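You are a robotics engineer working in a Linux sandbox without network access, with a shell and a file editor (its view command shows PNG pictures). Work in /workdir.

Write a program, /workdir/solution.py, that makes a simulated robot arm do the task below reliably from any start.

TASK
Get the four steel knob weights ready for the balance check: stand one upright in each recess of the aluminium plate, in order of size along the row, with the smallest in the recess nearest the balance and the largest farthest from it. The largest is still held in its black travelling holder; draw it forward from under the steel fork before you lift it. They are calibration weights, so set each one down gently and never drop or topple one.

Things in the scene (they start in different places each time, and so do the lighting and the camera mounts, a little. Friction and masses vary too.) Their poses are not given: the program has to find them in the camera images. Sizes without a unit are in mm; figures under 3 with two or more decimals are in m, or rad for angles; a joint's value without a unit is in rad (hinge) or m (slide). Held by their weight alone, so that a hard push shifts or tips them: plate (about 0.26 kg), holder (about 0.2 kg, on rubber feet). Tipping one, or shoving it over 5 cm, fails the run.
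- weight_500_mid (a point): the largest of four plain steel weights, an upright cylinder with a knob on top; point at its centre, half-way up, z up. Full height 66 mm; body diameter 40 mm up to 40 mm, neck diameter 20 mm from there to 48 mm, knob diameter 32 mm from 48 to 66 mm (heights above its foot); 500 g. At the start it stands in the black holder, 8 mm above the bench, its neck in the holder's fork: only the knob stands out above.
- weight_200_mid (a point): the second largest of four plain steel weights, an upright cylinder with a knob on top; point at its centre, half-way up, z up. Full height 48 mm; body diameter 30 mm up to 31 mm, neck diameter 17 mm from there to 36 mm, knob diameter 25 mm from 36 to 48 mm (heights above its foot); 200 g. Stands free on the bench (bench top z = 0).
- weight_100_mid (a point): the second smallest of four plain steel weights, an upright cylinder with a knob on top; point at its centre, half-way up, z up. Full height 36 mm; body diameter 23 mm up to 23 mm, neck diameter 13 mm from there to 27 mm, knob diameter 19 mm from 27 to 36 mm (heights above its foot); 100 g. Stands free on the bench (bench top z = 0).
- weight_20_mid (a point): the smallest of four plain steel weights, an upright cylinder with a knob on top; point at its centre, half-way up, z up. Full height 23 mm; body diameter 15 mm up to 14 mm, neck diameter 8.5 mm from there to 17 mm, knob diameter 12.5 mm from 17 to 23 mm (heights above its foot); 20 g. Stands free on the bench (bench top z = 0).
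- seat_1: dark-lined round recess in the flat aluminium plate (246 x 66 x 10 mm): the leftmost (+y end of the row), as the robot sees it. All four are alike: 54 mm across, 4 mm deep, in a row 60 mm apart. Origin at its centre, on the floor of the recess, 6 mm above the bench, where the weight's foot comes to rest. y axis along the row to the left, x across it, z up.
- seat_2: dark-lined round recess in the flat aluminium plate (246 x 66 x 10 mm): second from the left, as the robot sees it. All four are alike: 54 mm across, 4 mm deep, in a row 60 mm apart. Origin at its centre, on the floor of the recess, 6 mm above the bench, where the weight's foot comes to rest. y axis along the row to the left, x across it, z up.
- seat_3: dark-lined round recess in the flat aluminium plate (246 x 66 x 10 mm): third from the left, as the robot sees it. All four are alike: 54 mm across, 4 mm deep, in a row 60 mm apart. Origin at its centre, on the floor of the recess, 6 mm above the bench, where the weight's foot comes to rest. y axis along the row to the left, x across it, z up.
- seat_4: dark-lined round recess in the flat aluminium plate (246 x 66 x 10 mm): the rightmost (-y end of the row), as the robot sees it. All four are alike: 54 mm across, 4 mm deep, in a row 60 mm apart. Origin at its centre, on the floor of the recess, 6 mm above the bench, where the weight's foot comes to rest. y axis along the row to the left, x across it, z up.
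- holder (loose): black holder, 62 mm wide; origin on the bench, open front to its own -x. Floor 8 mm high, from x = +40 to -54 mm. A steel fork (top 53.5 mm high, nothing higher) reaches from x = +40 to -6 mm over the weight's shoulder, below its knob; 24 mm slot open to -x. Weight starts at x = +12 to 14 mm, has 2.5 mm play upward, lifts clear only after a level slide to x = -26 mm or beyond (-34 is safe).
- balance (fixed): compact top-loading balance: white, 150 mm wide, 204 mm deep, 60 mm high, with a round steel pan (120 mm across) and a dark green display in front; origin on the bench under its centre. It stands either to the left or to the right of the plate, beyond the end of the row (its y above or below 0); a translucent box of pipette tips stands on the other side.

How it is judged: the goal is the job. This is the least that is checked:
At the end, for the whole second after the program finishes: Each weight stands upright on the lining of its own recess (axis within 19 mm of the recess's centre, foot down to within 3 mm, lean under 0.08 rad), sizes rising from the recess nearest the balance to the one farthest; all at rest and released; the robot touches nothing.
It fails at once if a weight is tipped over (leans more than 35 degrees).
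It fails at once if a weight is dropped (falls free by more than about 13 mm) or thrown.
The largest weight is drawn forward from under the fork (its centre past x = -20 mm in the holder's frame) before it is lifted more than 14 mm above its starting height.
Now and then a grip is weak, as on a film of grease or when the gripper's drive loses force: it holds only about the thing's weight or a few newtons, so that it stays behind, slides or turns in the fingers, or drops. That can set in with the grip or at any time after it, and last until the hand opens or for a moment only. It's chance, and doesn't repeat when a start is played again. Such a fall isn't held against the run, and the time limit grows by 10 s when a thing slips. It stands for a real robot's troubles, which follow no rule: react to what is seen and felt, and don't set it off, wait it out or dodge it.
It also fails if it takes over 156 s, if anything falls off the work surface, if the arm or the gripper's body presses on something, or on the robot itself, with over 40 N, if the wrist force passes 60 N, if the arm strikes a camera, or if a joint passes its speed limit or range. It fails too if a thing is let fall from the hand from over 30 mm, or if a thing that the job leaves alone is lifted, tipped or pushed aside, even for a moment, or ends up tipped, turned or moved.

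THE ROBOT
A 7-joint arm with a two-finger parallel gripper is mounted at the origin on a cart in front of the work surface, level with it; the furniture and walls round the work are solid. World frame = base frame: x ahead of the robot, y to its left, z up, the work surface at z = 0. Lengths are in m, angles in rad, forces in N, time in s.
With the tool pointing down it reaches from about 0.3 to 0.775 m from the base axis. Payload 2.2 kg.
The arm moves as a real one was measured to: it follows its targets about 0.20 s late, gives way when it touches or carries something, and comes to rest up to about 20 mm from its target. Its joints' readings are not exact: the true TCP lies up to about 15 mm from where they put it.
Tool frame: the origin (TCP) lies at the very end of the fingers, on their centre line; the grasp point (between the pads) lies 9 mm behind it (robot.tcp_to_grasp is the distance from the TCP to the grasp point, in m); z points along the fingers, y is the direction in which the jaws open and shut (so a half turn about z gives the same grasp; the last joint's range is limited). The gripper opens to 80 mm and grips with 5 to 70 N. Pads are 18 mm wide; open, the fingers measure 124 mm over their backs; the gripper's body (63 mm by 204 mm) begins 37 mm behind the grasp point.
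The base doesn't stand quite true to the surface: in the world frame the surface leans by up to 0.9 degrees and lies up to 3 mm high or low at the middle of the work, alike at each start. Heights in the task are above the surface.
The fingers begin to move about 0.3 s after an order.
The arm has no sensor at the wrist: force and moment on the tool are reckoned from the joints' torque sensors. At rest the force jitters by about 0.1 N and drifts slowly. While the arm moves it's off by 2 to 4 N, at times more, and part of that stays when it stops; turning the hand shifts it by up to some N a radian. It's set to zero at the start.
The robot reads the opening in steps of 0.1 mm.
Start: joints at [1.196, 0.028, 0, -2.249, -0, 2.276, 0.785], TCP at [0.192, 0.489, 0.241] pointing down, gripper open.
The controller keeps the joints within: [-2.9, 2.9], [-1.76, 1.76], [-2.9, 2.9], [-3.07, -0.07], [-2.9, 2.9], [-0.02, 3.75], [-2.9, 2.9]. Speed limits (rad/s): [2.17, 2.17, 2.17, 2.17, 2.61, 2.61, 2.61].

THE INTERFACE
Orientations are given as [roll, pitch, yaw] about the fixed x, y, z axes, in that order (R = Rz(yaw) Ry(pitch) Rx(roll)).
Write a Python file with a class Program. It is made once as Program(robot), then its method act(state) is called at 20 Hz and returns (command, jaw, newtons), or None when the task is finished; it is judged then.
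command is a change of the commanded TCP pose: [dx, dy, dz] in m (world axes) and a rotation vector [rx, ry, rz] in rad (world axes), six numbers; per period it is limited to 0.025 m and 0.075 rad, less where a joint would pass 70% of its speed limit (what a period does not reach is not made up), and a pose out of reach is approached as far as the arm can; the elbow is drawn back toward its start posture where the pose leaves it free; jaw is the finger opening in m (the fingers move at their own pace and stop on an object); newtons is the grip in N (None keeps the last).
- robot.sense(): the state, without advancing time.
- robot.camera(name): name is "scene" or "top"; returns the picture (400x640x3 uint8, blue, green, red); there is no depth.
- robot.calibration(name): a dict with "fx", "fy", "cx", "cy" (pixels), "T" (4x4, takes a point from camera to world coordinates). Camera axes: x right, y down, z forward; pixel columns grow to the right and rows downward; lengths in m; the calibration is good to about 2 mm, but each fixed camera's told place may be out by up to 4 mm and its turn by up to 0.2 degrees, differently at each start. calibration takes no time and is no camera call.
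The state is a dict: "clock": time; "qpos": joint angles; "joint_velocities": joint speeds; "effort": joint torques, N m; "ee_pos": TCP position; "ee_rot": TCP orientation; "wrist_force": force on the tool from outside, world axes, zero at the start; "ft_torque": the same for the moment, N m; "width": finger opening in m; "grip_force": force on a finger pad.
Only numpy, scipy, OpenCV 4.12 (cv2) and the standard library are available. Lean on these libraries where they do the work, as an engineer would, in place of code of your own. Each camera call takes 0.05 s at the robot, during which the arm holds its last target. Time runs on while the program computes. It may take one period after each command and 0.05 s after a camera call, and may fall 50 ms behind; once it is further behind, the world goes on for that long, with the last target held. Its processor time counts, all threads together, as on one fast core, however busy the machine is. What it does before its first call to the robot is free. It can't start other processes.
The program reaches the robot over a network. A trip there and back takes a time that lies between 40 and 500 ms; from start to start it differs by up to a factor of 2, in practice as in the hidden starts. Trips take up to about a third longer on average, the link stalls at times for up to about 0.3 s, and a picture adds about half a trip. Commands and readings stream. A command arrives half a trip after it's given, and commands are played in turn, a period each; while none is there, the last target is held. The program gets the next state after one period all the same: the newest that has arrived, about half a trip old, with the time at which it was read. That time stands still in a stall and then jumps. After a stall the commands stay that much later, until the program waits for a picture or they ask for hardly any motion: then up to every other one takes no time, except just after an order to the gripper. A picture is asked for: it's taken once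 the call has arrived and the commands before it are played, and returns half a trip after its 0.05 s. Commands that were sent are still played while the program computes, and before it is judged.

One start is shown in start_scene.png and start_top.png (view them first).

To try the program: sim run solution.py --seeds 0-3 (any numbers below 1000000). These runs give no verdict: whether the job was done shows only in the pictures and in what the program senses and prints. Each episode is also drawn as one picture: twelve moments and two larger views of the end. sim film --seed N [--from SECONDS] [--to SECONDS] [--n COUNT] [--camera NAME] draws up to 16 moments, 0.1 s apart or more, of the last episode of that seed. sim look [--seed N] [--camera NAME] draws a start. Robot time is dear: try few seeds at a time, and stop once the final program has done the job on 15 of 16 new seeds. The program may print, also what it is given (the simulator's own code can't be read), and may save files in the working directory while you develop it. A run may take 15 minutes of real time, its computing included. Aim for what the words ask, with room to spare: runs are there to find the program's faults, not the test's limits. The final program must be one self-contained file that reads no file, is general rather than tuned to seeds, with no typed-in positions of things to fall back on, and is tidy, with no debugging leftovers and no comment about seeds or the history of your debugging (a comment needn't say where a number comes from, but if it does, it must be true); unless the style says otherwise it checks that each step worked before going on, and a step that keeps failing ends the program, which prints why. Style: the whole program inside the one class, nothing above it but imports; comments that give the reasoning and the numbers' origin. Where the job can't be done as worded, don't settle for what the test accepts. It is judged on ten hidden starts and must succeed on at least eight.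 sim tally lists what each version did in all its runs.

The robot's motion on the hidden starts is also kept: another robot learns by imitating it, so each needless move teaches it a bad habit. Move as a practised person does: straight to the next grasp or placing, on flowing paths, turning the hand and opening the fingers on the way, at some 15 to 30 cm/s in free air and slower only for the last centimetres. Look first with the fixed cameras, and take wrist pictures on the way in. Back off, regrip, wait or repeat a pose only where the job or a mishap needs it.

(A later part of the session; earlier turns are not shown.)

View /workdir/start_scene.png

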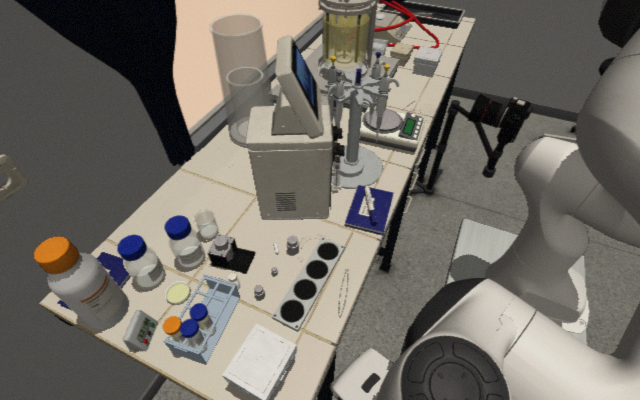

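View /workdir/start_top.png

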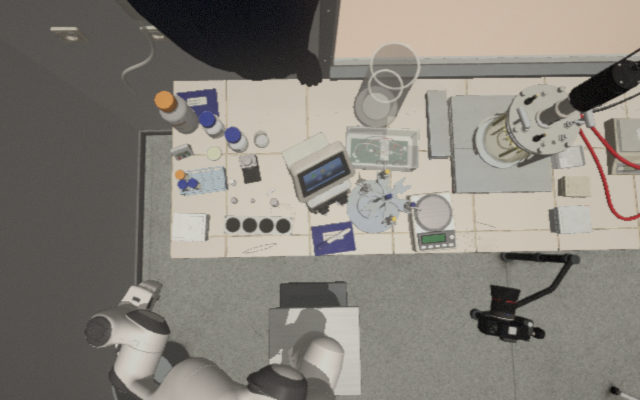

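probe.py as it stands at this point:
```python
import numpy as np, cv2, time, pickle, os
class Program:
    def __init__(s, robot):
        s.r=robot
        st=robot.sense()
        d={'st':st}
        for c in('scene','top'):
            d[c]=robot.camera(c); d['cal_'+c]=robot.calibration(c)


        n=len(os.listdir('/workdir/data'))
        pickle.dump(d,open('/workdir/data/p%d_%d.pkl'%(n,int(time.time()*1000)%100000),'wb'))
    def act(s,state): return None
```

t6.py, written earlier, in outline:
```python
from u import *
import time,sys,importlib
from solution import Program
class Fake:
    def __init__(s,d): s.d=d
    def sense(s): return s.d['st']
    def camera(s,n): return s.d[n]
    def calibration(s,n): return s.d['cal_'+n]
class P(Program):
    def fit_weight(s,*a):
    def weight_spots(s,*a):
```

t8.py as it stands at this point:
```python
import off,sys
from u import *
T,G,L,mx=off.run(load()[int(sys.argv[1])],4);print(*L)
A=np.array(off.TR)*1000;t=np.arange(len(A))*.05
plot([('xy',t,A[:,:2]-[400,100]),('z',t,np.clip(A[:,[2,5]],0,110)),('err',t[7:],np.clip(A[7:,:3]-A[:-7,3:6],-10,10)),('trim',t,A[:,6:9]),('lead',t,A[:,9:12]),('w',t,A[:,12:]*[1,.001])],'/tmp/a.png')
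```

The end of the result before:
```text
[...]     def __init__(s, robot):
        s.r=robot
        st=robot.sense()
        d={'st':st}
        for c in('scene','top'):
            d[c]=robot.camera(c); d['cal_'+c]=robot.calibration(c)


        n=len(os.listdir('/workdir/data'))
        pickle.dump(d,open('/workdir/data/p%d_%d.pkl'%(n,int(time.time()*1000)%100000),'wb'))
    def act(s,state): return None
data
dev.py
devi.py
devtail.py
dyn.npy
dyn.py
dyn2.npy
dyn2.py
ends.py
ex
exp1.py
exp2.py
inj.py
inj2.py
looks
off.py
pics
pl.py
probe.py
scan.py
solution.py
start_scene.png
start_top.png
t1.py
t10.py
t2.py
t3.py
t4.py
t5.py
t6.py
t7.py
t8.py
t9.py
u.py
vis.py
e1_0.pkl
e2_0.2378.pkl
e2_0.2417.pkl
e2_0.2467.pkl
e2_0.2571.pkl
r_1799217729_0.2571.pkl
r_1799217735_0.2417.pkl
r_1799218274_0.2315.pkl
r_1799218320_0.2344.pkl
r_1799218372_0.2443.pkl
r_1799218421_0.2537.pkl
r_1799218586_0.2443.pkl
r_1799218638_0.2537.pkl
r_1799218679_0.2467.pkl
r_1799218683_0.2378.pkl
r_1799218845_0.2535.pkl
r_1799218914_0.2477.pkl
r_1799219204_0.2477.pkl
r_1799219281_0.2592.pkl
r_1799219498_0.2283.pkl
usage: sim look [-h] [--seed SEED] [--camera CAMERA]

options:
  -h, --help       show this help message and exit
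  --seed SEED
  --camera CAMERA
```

```bash
cd /workdir && sim run probe.py --seeds 106 | head -3; ls looks | head; cat u.py; time sim look --seed 200 --camera scene; python3 -c "
import cv2,glob
print(cv2.imread(sorted(glob.glob('looks/*'))[0]).shape)"
```

```text
seed 106: ran (1.62 s)
  peaks (forces smoothed over 0.04 s; joint_speed as a share of its limit): {'wrist_N': 0.04, 'joint_speed': 0.0}
1 run
s12.png
s13.png
s14.png
s15.png
s16.png
s17.png
s18.png
s19.png
s20.png
s21.png
import numpy as np, cv2, pickle, glob
def load():
    fs=sorted(glob.glob('/workdir/data/p*.pkl'),key=lambda f:int(f.split('/p')[-1].split('_')[0]))
    return [pickle.load(open(f,'rb')) for f in fs]
def proj(c,P):
    P=np.asarray(P,float); T=c['T']; q=(P-T[:3,3])@T[:3,:3]
    return np.stack([c['fx']*q[...,0]/q[...,2]+c['cx'],c['fy']*q[...,1]/q[...,2]+c['cy']],-1)
def back(c,uv,z):
    uv=np.asarray(uv,float);T=c['T']
    d=np.stack([(uv[...,0]-c['cx'])/c['fx'],(uv[...,1]-c['cy'])/c['fy'],np.ones(uv.shape[:-1])],-1)@T[:3,:3].T
    return T[:3,3]+d*((z-T[2,3])/d[...,2])[...,None]
def rect(im,c,z,x0,x1,y0,y1,res,grid=True):
    xs=np.arange(x1,x0,-res);ys=np.arange(y1,y0,-res)
    X,Y=np.meshgrid(xs,ys,indexing='ij')
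    uv=proj(c,np.stack([X,Y,X*0+z],-1)).astype(np.float32)
    o=cv2.remap(im,uv[...,0],uv[...,1],cv2.INTER_CUBIC)
    if grid:
        for x in np.arange(np.ceil(x0*10)/10,x1,.1):
            r=int((x1-x)/res);cv2.line(o,(0,r),(o.shape[1],r),(0,0,255),1);cv2.putText(o,'%.1f'%x,(0,r),0,.4,(0,0,255))
        for y in np.arange(np.ceil(y0*10)/10,y1,.1):
            r=int((y1-y)/res);cv2.line(o,(r,0),(r,o.shape[0]),(0,0,255),1);cv2.putText(o,'%.1f'%y,(r,10),0,.4,(0,0,255))
    return o
def plot(series,fn,W=1700,H=190):
    ims=[]
    for name,t,Y in series:
        Y=np.asarray(Y,float).reshape(len(t),-1); im=np.full((H,W,3),255,np.uint8)
        lo,hi=np.nanmin(Y),np.nanmax(Y); hi+=1e-9
        X=(t-t[0])/(t[-1]-t[0])*(W-60)+55
        for s in range(int(np.ceil(t[0])),int(t[-1])+1):
            x=int((s-t[0])/(t[-1]-t[0])*(W-60)+55);cv2.line(im,(x,0),(x,H),(225,225,225));cv2.putText(im,str(s),(x,H-2),0,.35,(0,0,0))
        for v in np.linspace(lo,hi,5).tolist()+([0] if lo<0<hi else []):
            y=int((hi-v)/(hi-lo)*(H-24)+10);cv2.line(im,(50,y),(W,y),(150,150,150) if v==0 else (225,225,225));cv2.putText(im,'%.1f'%v,(0,y+3),0,.4,(0,0,0))
        for k in range(Y.shape[1]):
            cv2.polylines(im,[np.stack([X,(hi-Y[:,k])/(hi-lo)*(H-24)+10],1).astype(np.int32)],False,[(0,0,255),(0,150,0),(255,0,0),(0,0,0)][k%4],1,cv2.LINE_AA)
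        cv2.putText(im,name,(60,14),0,.5,(0,0,0)); ims.append(im)
    cv2.imwrite(fn,np.vstack(ims))
from scipy.spatial.transform import Rotation as Ro
DH=[(0,.333,0),(0,0,-np.pi/2),(0,.316,np.pi/2),(.0825,0,np.pi/2),(-.0825,.384,-np.pi/2),(0,0,np.pi/2),(.088,0,np.pi/2)]
def fk(q,L=.2192):
    T=np.eye(4);o=[];z=[]
    for (a,d,al),t in zip(DH,q):
        ca,sa,c,s=np.cos(al),np.sin(al),np.cos(t),np.sin(t)
        T=T@np.array([[c,-s,0,a],[s*ca,c*ca,-sa,-d*sa],[s*sa,c*sa,ca,d*ca],[0,0,0,1]]);o.append(T[:3,3]);z.append(T[:3,2])
    p=T[:3,3]+L*T[:3,2];R=T[:3,:3]@Ro.from_euler('z',-np.pi/4).as_matrix()
    J=np.vstack([np.cross(z,p-np.array(o)).T,np.array(z).T])
    return p,R,J
picture: /workdir/pics/look_64.png
(400, 640, 3)

real	0m2.187s
user	0m0.018s
sys	0m0.011s
```

```bash
cd /workdir && for s in $(seq 200 319); do p=$(sim look --seed $s --camera scene | sed 's/picture: //'); mv $p looks/s$s.png; done
cat > t11.py <<'E'
from u import *
from t6 import Fake,P
np.set_printoptions(suppress=True,precision=3,linewidth=200)
d=load()[-1]
v=P(Fake(d));v.sc={};v.survey();print(v.sc,v.feet,v.bench_hue,v.steel,v.holder,v.plate)
cx,cy=proj(d['cal_scene'],[.56,.21,0.02]).astype(int)
f=v.features(d['scene'])
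o=[cv2.resize(x[cy-55:cy+55,cx-55:cx+55],None,fx=5,fy=5,interpolation=cv2.INTER_NEAREST) for x in(d['scene'],cv2.cvtColor(np.clip(f[...,1]*1.5+100,0,255).astype(np.uint8),8))]
for s,ft in v.feet.items():
    u=v.project('scene',ft);cv2.circle(o[0],tuple(((u-[cx,cy]+55.5)*5).astype(int)),4,(0,0,255),-1)
cv2.imwrite('/tmp/a.png',np.hstack(o))
E
python3 t11.py
python3 - <<'E'
import cv2,numpy as np
for k,(a,b) in enumerate(((200,260),(260,320))):
    o=[]
    for s in range(a,b):
        im=cv2.imread(f'/workdir/looks/s{s}.png')[250:380,190:350].copy();cv2.putText(im,str(s),(2,12),0,.45,(0,0,255),1);o.append(im)
    cv2.imwrite(f'/tmp/m{k}.png',np.vstack([np.hstack(o[i:i+10]) for i in range(0,60,10)]))
E
```

View /tmp/a.png

View /tmp/m0.png

```text
{-200: [np.float32(1.5086055), np.float32(1.068759), np.float32(0.42670476)], 200: [np.float64(0.922545220740556), np.float64(0.6793922178176308), np.float64(0.27211081676783055)], -100: [np.float32(1.8324986), np.float32(0.6071706), np.float32(0.35192382)], 100: [np.float64(0.9150234950501319), np.float64(-0.8126454179331308), np.float64(0.2607440768754721)], -20: [np.float32(0.84872484), np.float32(0.5267885), np.float32(0.48697406)], 20: [np.float64(0.27051781695659316), np.float64(0.4545513600229655), np.float64(-0.6459998390668287)]} {500: array([0.668, 0.187, 0.008]), 200: array([0.523, 0.271, 0.   ]), 100: array([0.546, 0.13 , 0.   ]), 20: array([0.586, 0.3  , 0.   ])} 0.9138576779026217 [[128.193  -5.621]
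 [-17.66   -0.202]
 [103.335  51.113]
 [ 97.97   52.473]
 [ 66.893  33.043]
 [  9.796   6.201]] [ 0.656  0.189 -0.181] [ 0.445  0.16  -0.01 ]
```

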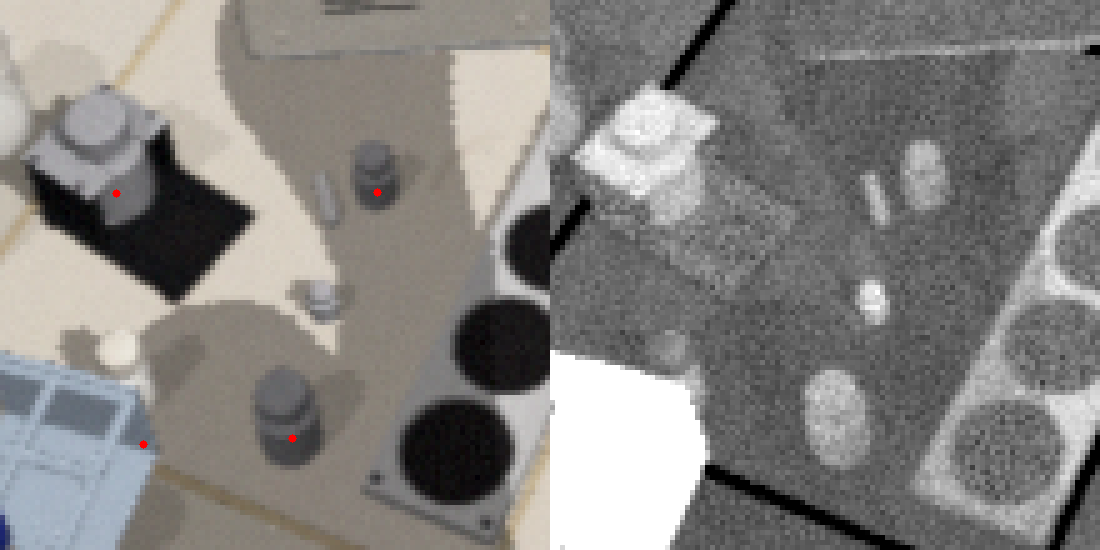

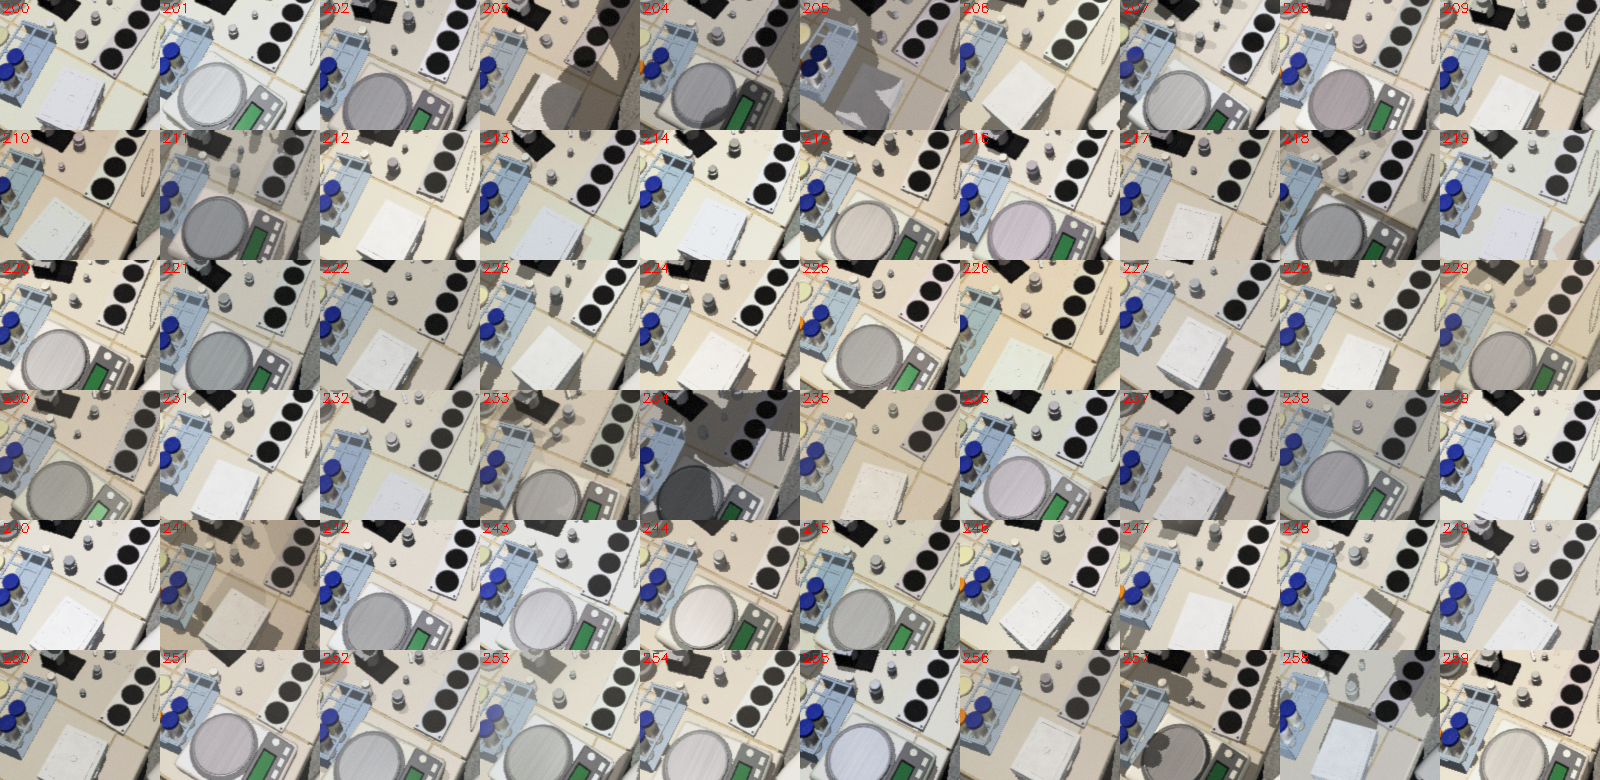

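```bash
cd /workdir && cp solution.py v13.py && cat > h.py <<'E'
from u import *
import sys,importlib,time,os
from multiprocessing import Pool
from scipy import ndimage,optimize
from scipy.spatial.transform import Rotation
np.set_printoptions(suppress=True,precision=2,linewidth=200)
D=load()
class Fake:
    def __init__(s,d): s.d=d
    def sense(s): return s.d['st']
    def camera(s,n): return s.d[n]
    def calibration(s,n): return s.d['cal_'+n]
def cal_for(im):
    # pose from matches on the bench plane against the probed starts
    sift=cv2.SIFT_create(3000,contrastThreshold=.02);g=lambda i:cv2.createCLAHE(3,(6,6)).apply(cv2.cvtColor(i,6))
    k,de=sift.detectAndCompute(g(im),None);best=None
    for d in D[::2]:
        k2,de2=sift.detectAndCompute(g(d['scene']),None)
        m=[a for a,b in cv2.BFMatcher().knnMatch(de,de2,2) if a.distance<.75*b.distance]
        if len(m)<15: continue
        p=np.float32([k[a.queryIdx].pt for a in m]);q=np.float32([k2[a.trainIdx].pt for a in m])
        c=d['cal_scene'];K=np.array([[c['fx'],0,c['cx']],[0,c['fy'],c['cy']],[0,0,1]])
        X=back(c,q,.03)
        Ti=np.linalg.inv(c['T'])
        ok,r,t,inl=cv2.solvePnPRansac(X,p,K,None,cv2.Rodrigues(Ti[:3,:3])[0],Ti[:3,3].copy().reshape(3,1),True,reprojectionError=2)
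        if ok and(best is None or len(inl)>best[0]):
            T=np.eye(4);T[:3,:3]=cv2.Rodrigues(r)[0];T[:3,3]=t.ravel();best=(len(inl),{**c,'T':np.linalg.inv(T)})
    return best[1]
def mk(f):
    im=cv2.imread(f);return f.split('/s')[-1][:-4],{'st':D[0]['st'],'scene':im,'cal_scene':cal_for(im)}
def cases():
    if not os.path.exists('looks.pkl'):
        with Pool(4) as p: pickle.dump(p.map(mk,sorted(glob.glob('looks/s*.png'))),open('looks.pkl','wb'))
    return [('p%d'%i,d) for i,d in enumerate(D)]+pickle.load(open('looks.pkl','rb'))
def wrap(mod):
    B=importlib.import_module(mod).Program
    class P(B):
        def fit_weight(s,*a):
            r=super().fit_weight(*a);s.sc.setdefault(a[2],[]).append(r[0]);return r
        def weight_spots(s,*a):
            r=super().weight_spots(*a);s.sc[-a[1]]=[x[0] for x in r];return r
    class Q(P):
        CAMERAS=('scene',)
        def find_plate(s,pics):
            g=s.grey(pics['scene']);best=[]
            for x in np.arange(.42,.48,.008):
              for y in np.arange(.13,.23,.008):
                for a in(-.08,0,.08): best.append((s.contrast(cv2.blur(g,(5,5)),*s.plate_outline('scene',np.array([x,y,a])))[0],x,y,a))
            s.plate=s.fit_pose('plate',s.plate_outline,pics,np.array(max(best)[1:]))
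        def balance_is_left(s,p): return True
        def survey(s):
            to=np.eye(4);to[:3,:3],to[:3,3]=s.BENCH_LEAN,s.BENCH_SHIFT
            c=s.robot.calibration('scene');s.cal['scene']={**c,'T':np.linalg.solve(to,c['T'])}
            pics={'scene':s.robot.camera('scene')};s.first_picture=pics['scene']
            key='/tmp/plate_%s.npy'%s.name
            if os.path.exists(key): s.plate=np.load(key)
            else: s.find_plate(pics);np.save(key,s.plate)
            s.find_holder(pics);s.find_weights(pics['scene'])
    return P,Q
def one(a):
    mod,name,d=a;P,Q=wrap(mod);v=(P if 'top' in d else Q)(Fake(d));v.sc={};v.name=name;err=''
    t=time.process_time()
    try: v.survey()
    except v.Failure as e: err=str(e)
    t=time.process_time()-t
    cx,cy=proj(d['cal_scene'],[.56,.21,0.02]).astype(int);cx-=3
    im=cv2.resize(d['scene'][cy-48:cy+48,cx-48:cx+48],None,fx=3,fy=3,interpolation=cv2.INTER_CUBIC)
    def dots(uv):
        for u in uv: cv2.circle(im,tuple(((u-[cx,cy]+48.5)*3).astype(int)),0,(0,0,255),-1)
    if hasattr(v,'holder'): dots(v.holder_outline('scene',v.holder)[0])
    for s,f in v.feet.items():
        W=v.WEIGHTS[s];dots(v.circle('scene',f,W.radius,np.eye(3))[0][::2]);dots(v.circle('scene',f+[0,0,W.top],W.knob,np.eye(3))[0][::2])
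    cv2.putText(im,name+' '+err,(2,12),0,.45,(0,0,255),1)
    return name,dict(feet=v.feet,sc=v.sc,err=err,im=im,t=t,plate=getattr(v,'plate',None),holder=getattr(v,'holder',None))
def sheet(R,names,fn,n=6):
    o=[R[k]['im'] for k in names];o+=[o[0]*0]*(-len(o)%n)
    cv2.imwrite(fn,np.vstack([np.hstack(o[i:i+n]) for i in range(0,len(o),n)]))
def margins(r):
    out=[]
    for s in(200,100,20):
        if s in r['sc']:
            t=sorted(np.add(r['sc'][s],r['sc'][-s]))[::-1]+[0];out.append((t[0],t[0]-t[1]))
    return np.array(out)
if __name__=='__main__':
    cv2.setNumThreads(1)
    mod=sys.argv[1];C=cases()
    with Pool(os.cpu_count()) as p: R=dict(p.map(one,[(mod,n,d) for n,d in C]))
    pickle.dump(R,open('/tmp/R_%s.pkl'%mod,'wb'))
    key=lambda k:-9 if R[k]['err'] else min(margins(R[k])[2,1],margins(R[k])[:,0].min()-1.1)
    w=sorted(R,key=key)[:24]
    for k in w: print(k,R[k]['err'],margins(R[k]).ravel())
    sheet(R,w,'/tmp/a.png');print(len(R),max(r['t'] for r in R.values()))
E
nproc; python3 -c "
from u import *
D=load();print({round(d['cal_scene']['fx'],1) for d in D})"; time OMP_NUM_THREADS=1 OPENBLAS_NUM_THREADS=1 python3 h.py v13
```

View /tmp/a.png

```text
4
{369.6}
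234 the holder is not to be seen []
25 the plate is not to be seen []
253 the holder is not to be seen []
258 the 20 g weight is not to be seen [1.56 0.12 1.26 0.41 0.85 0.27]
287 the 20 g weight is not to be seen [1.4  0.43 1.15 0.43 1.1  0.18]
p24  [2.43 0.68 2.75 2.13 1.12 0.14]
257  [2.04 0.66 2.23 0.9  1.42 0.48]
p13  [2.11 1.1  1.46 0.36 1.94 0.82]
23  [2.11 1.09 1.47 0.37 1.99 1.13]
291  [1.68 0.59 1.7  0.78 1.53 0.65]
293  [1.56 0.25 1.76 0.81 1.76 0.83]
32  [1.57 0.3  1.86 0.84 1.92 1.23]
15  [1.58 0.16 2.12 1.2  1.82 1.1 ]
307  [1.91 0.67 1.86 1.05 1.61 0.76]
p11  [2.18 1.28 1.61 0.5  2.03 1.26]
31  [1.95 0.7  1.61 0.67 1.73 0.82]
24  [1.66 0.3  1.79 0.67 1.81 1.02]
302  [1.74 0.53 1.75 0.74 1.73 1.07]
p5  [1.77 0.41 1.92 0.98 1.85 1.15]
284  [1.83 0.59 1.82 0.72 1.79 1.07]
296  [2.21 0.67 2.21 1.47 1.79 0.86]
244  [1.8  0.23 2.34 1.22 2.26 1.59]
214  [1.93 0.63 1.81 0.86 1.93 1.08]
243  [1.81 0.49 2.06 1.02 2.15 1.42]
205 1.000419628000003

real	4m10.447s
user	15m3.998s
sys	0m4.874s
```

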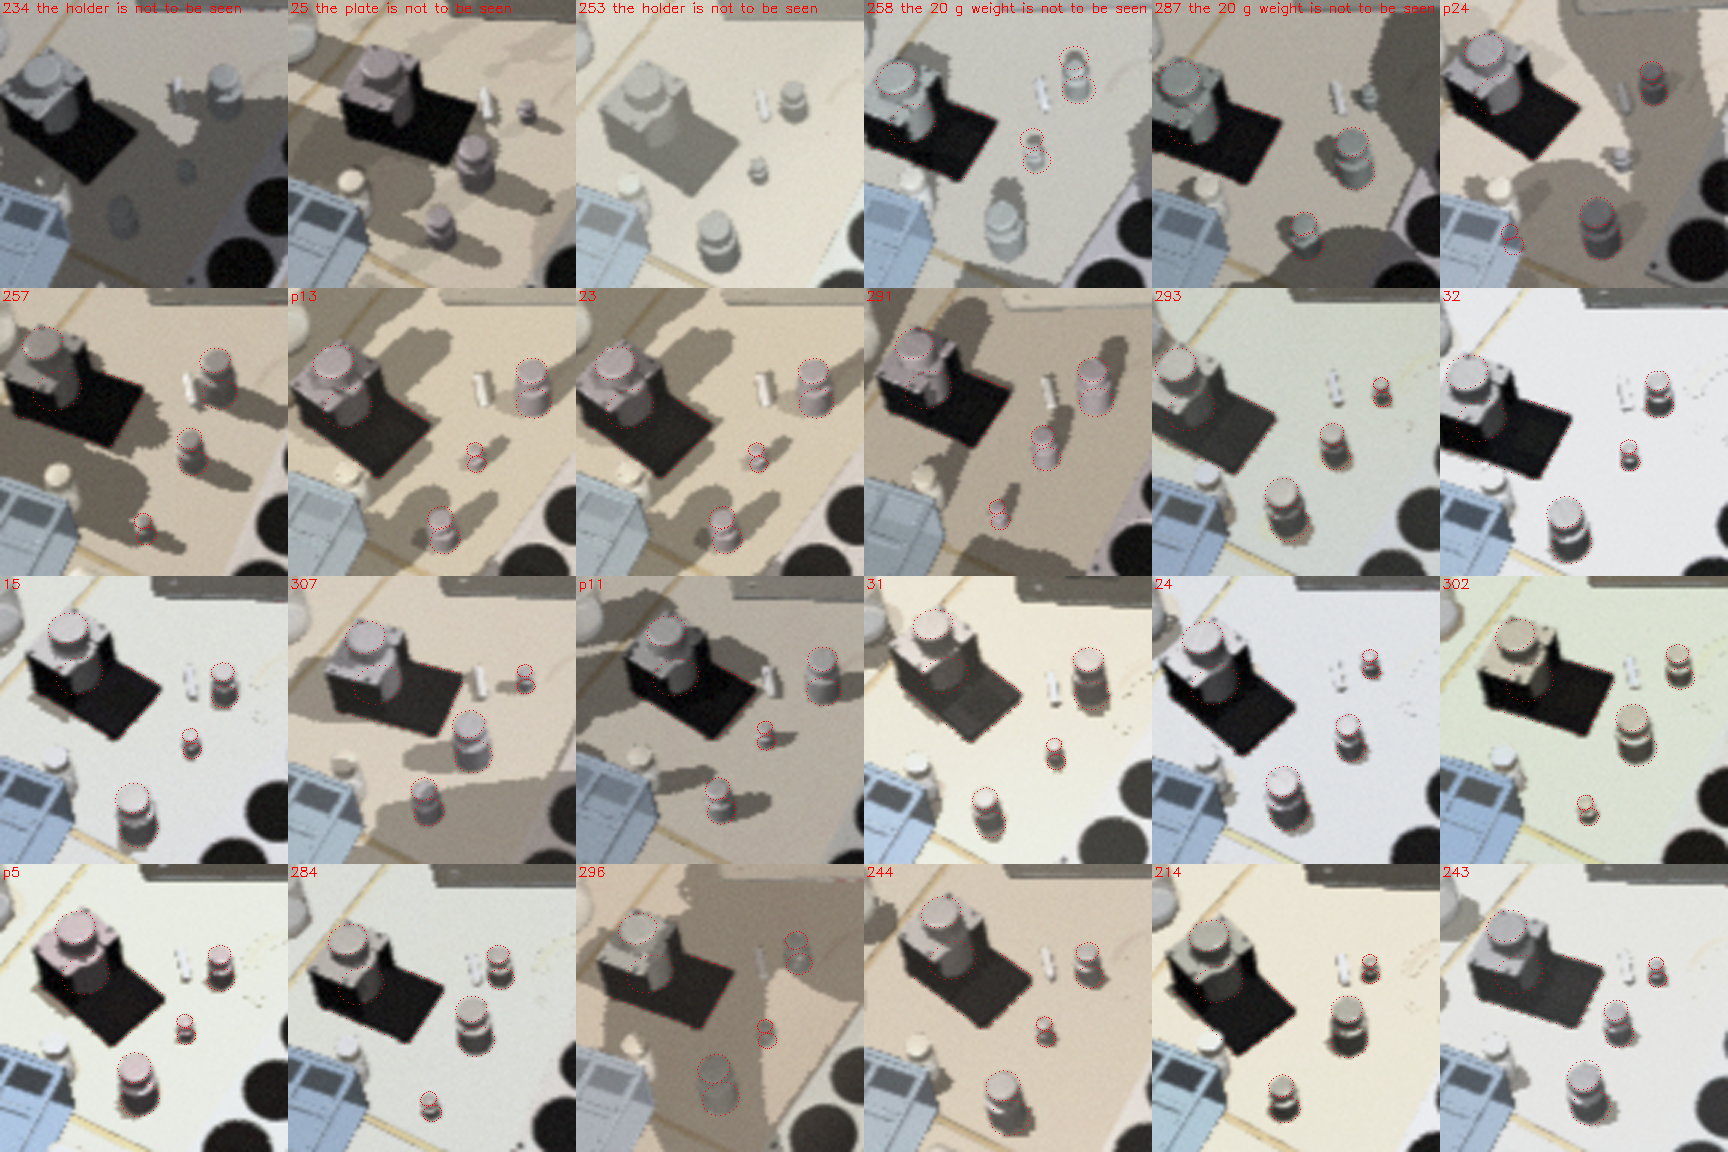

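```bash
cd /workdir && cat > t12.py <<'E'
from h import *
C=dict(cases());o=[]
for n in 'p24 258 287 234 257 205 291 296 p11 253 293 32 15 31 302 244 214 p5'.split():
    d=C[n];cx,cy=proj(d['cal_scene'],[.56,.21,0.02]).astype(int);cx-=3
    im=d['scene'][cy-48:cy+48,cx-48:cx+48].astype(np.float32)
    b=np.median(im[20:80,40:80].reshape(-1,3),0)
    bl=im[...,0]-b[0]/b[1:].mean()*im[...,1:].mean(2)
    x=np.hstack([im,np.dstack([np.clip(bl*8+90,0,255)]*3)]).astype(np.uint8)
    x=cv2.resize(x,None,fx=3,fy=3,interpolation=cv2.INTER_NEAREST);cv2.putText(x,n+str(b),(2,12),0,.45,(0,0,255),1);o.append(x)
cv2.imwrite('/tmp/a.png',np.vstack([np.hstack(o[i:i+3]) for i in range(0,18,3)]))
E
python3 t12.py
```

View /tmp/a.png

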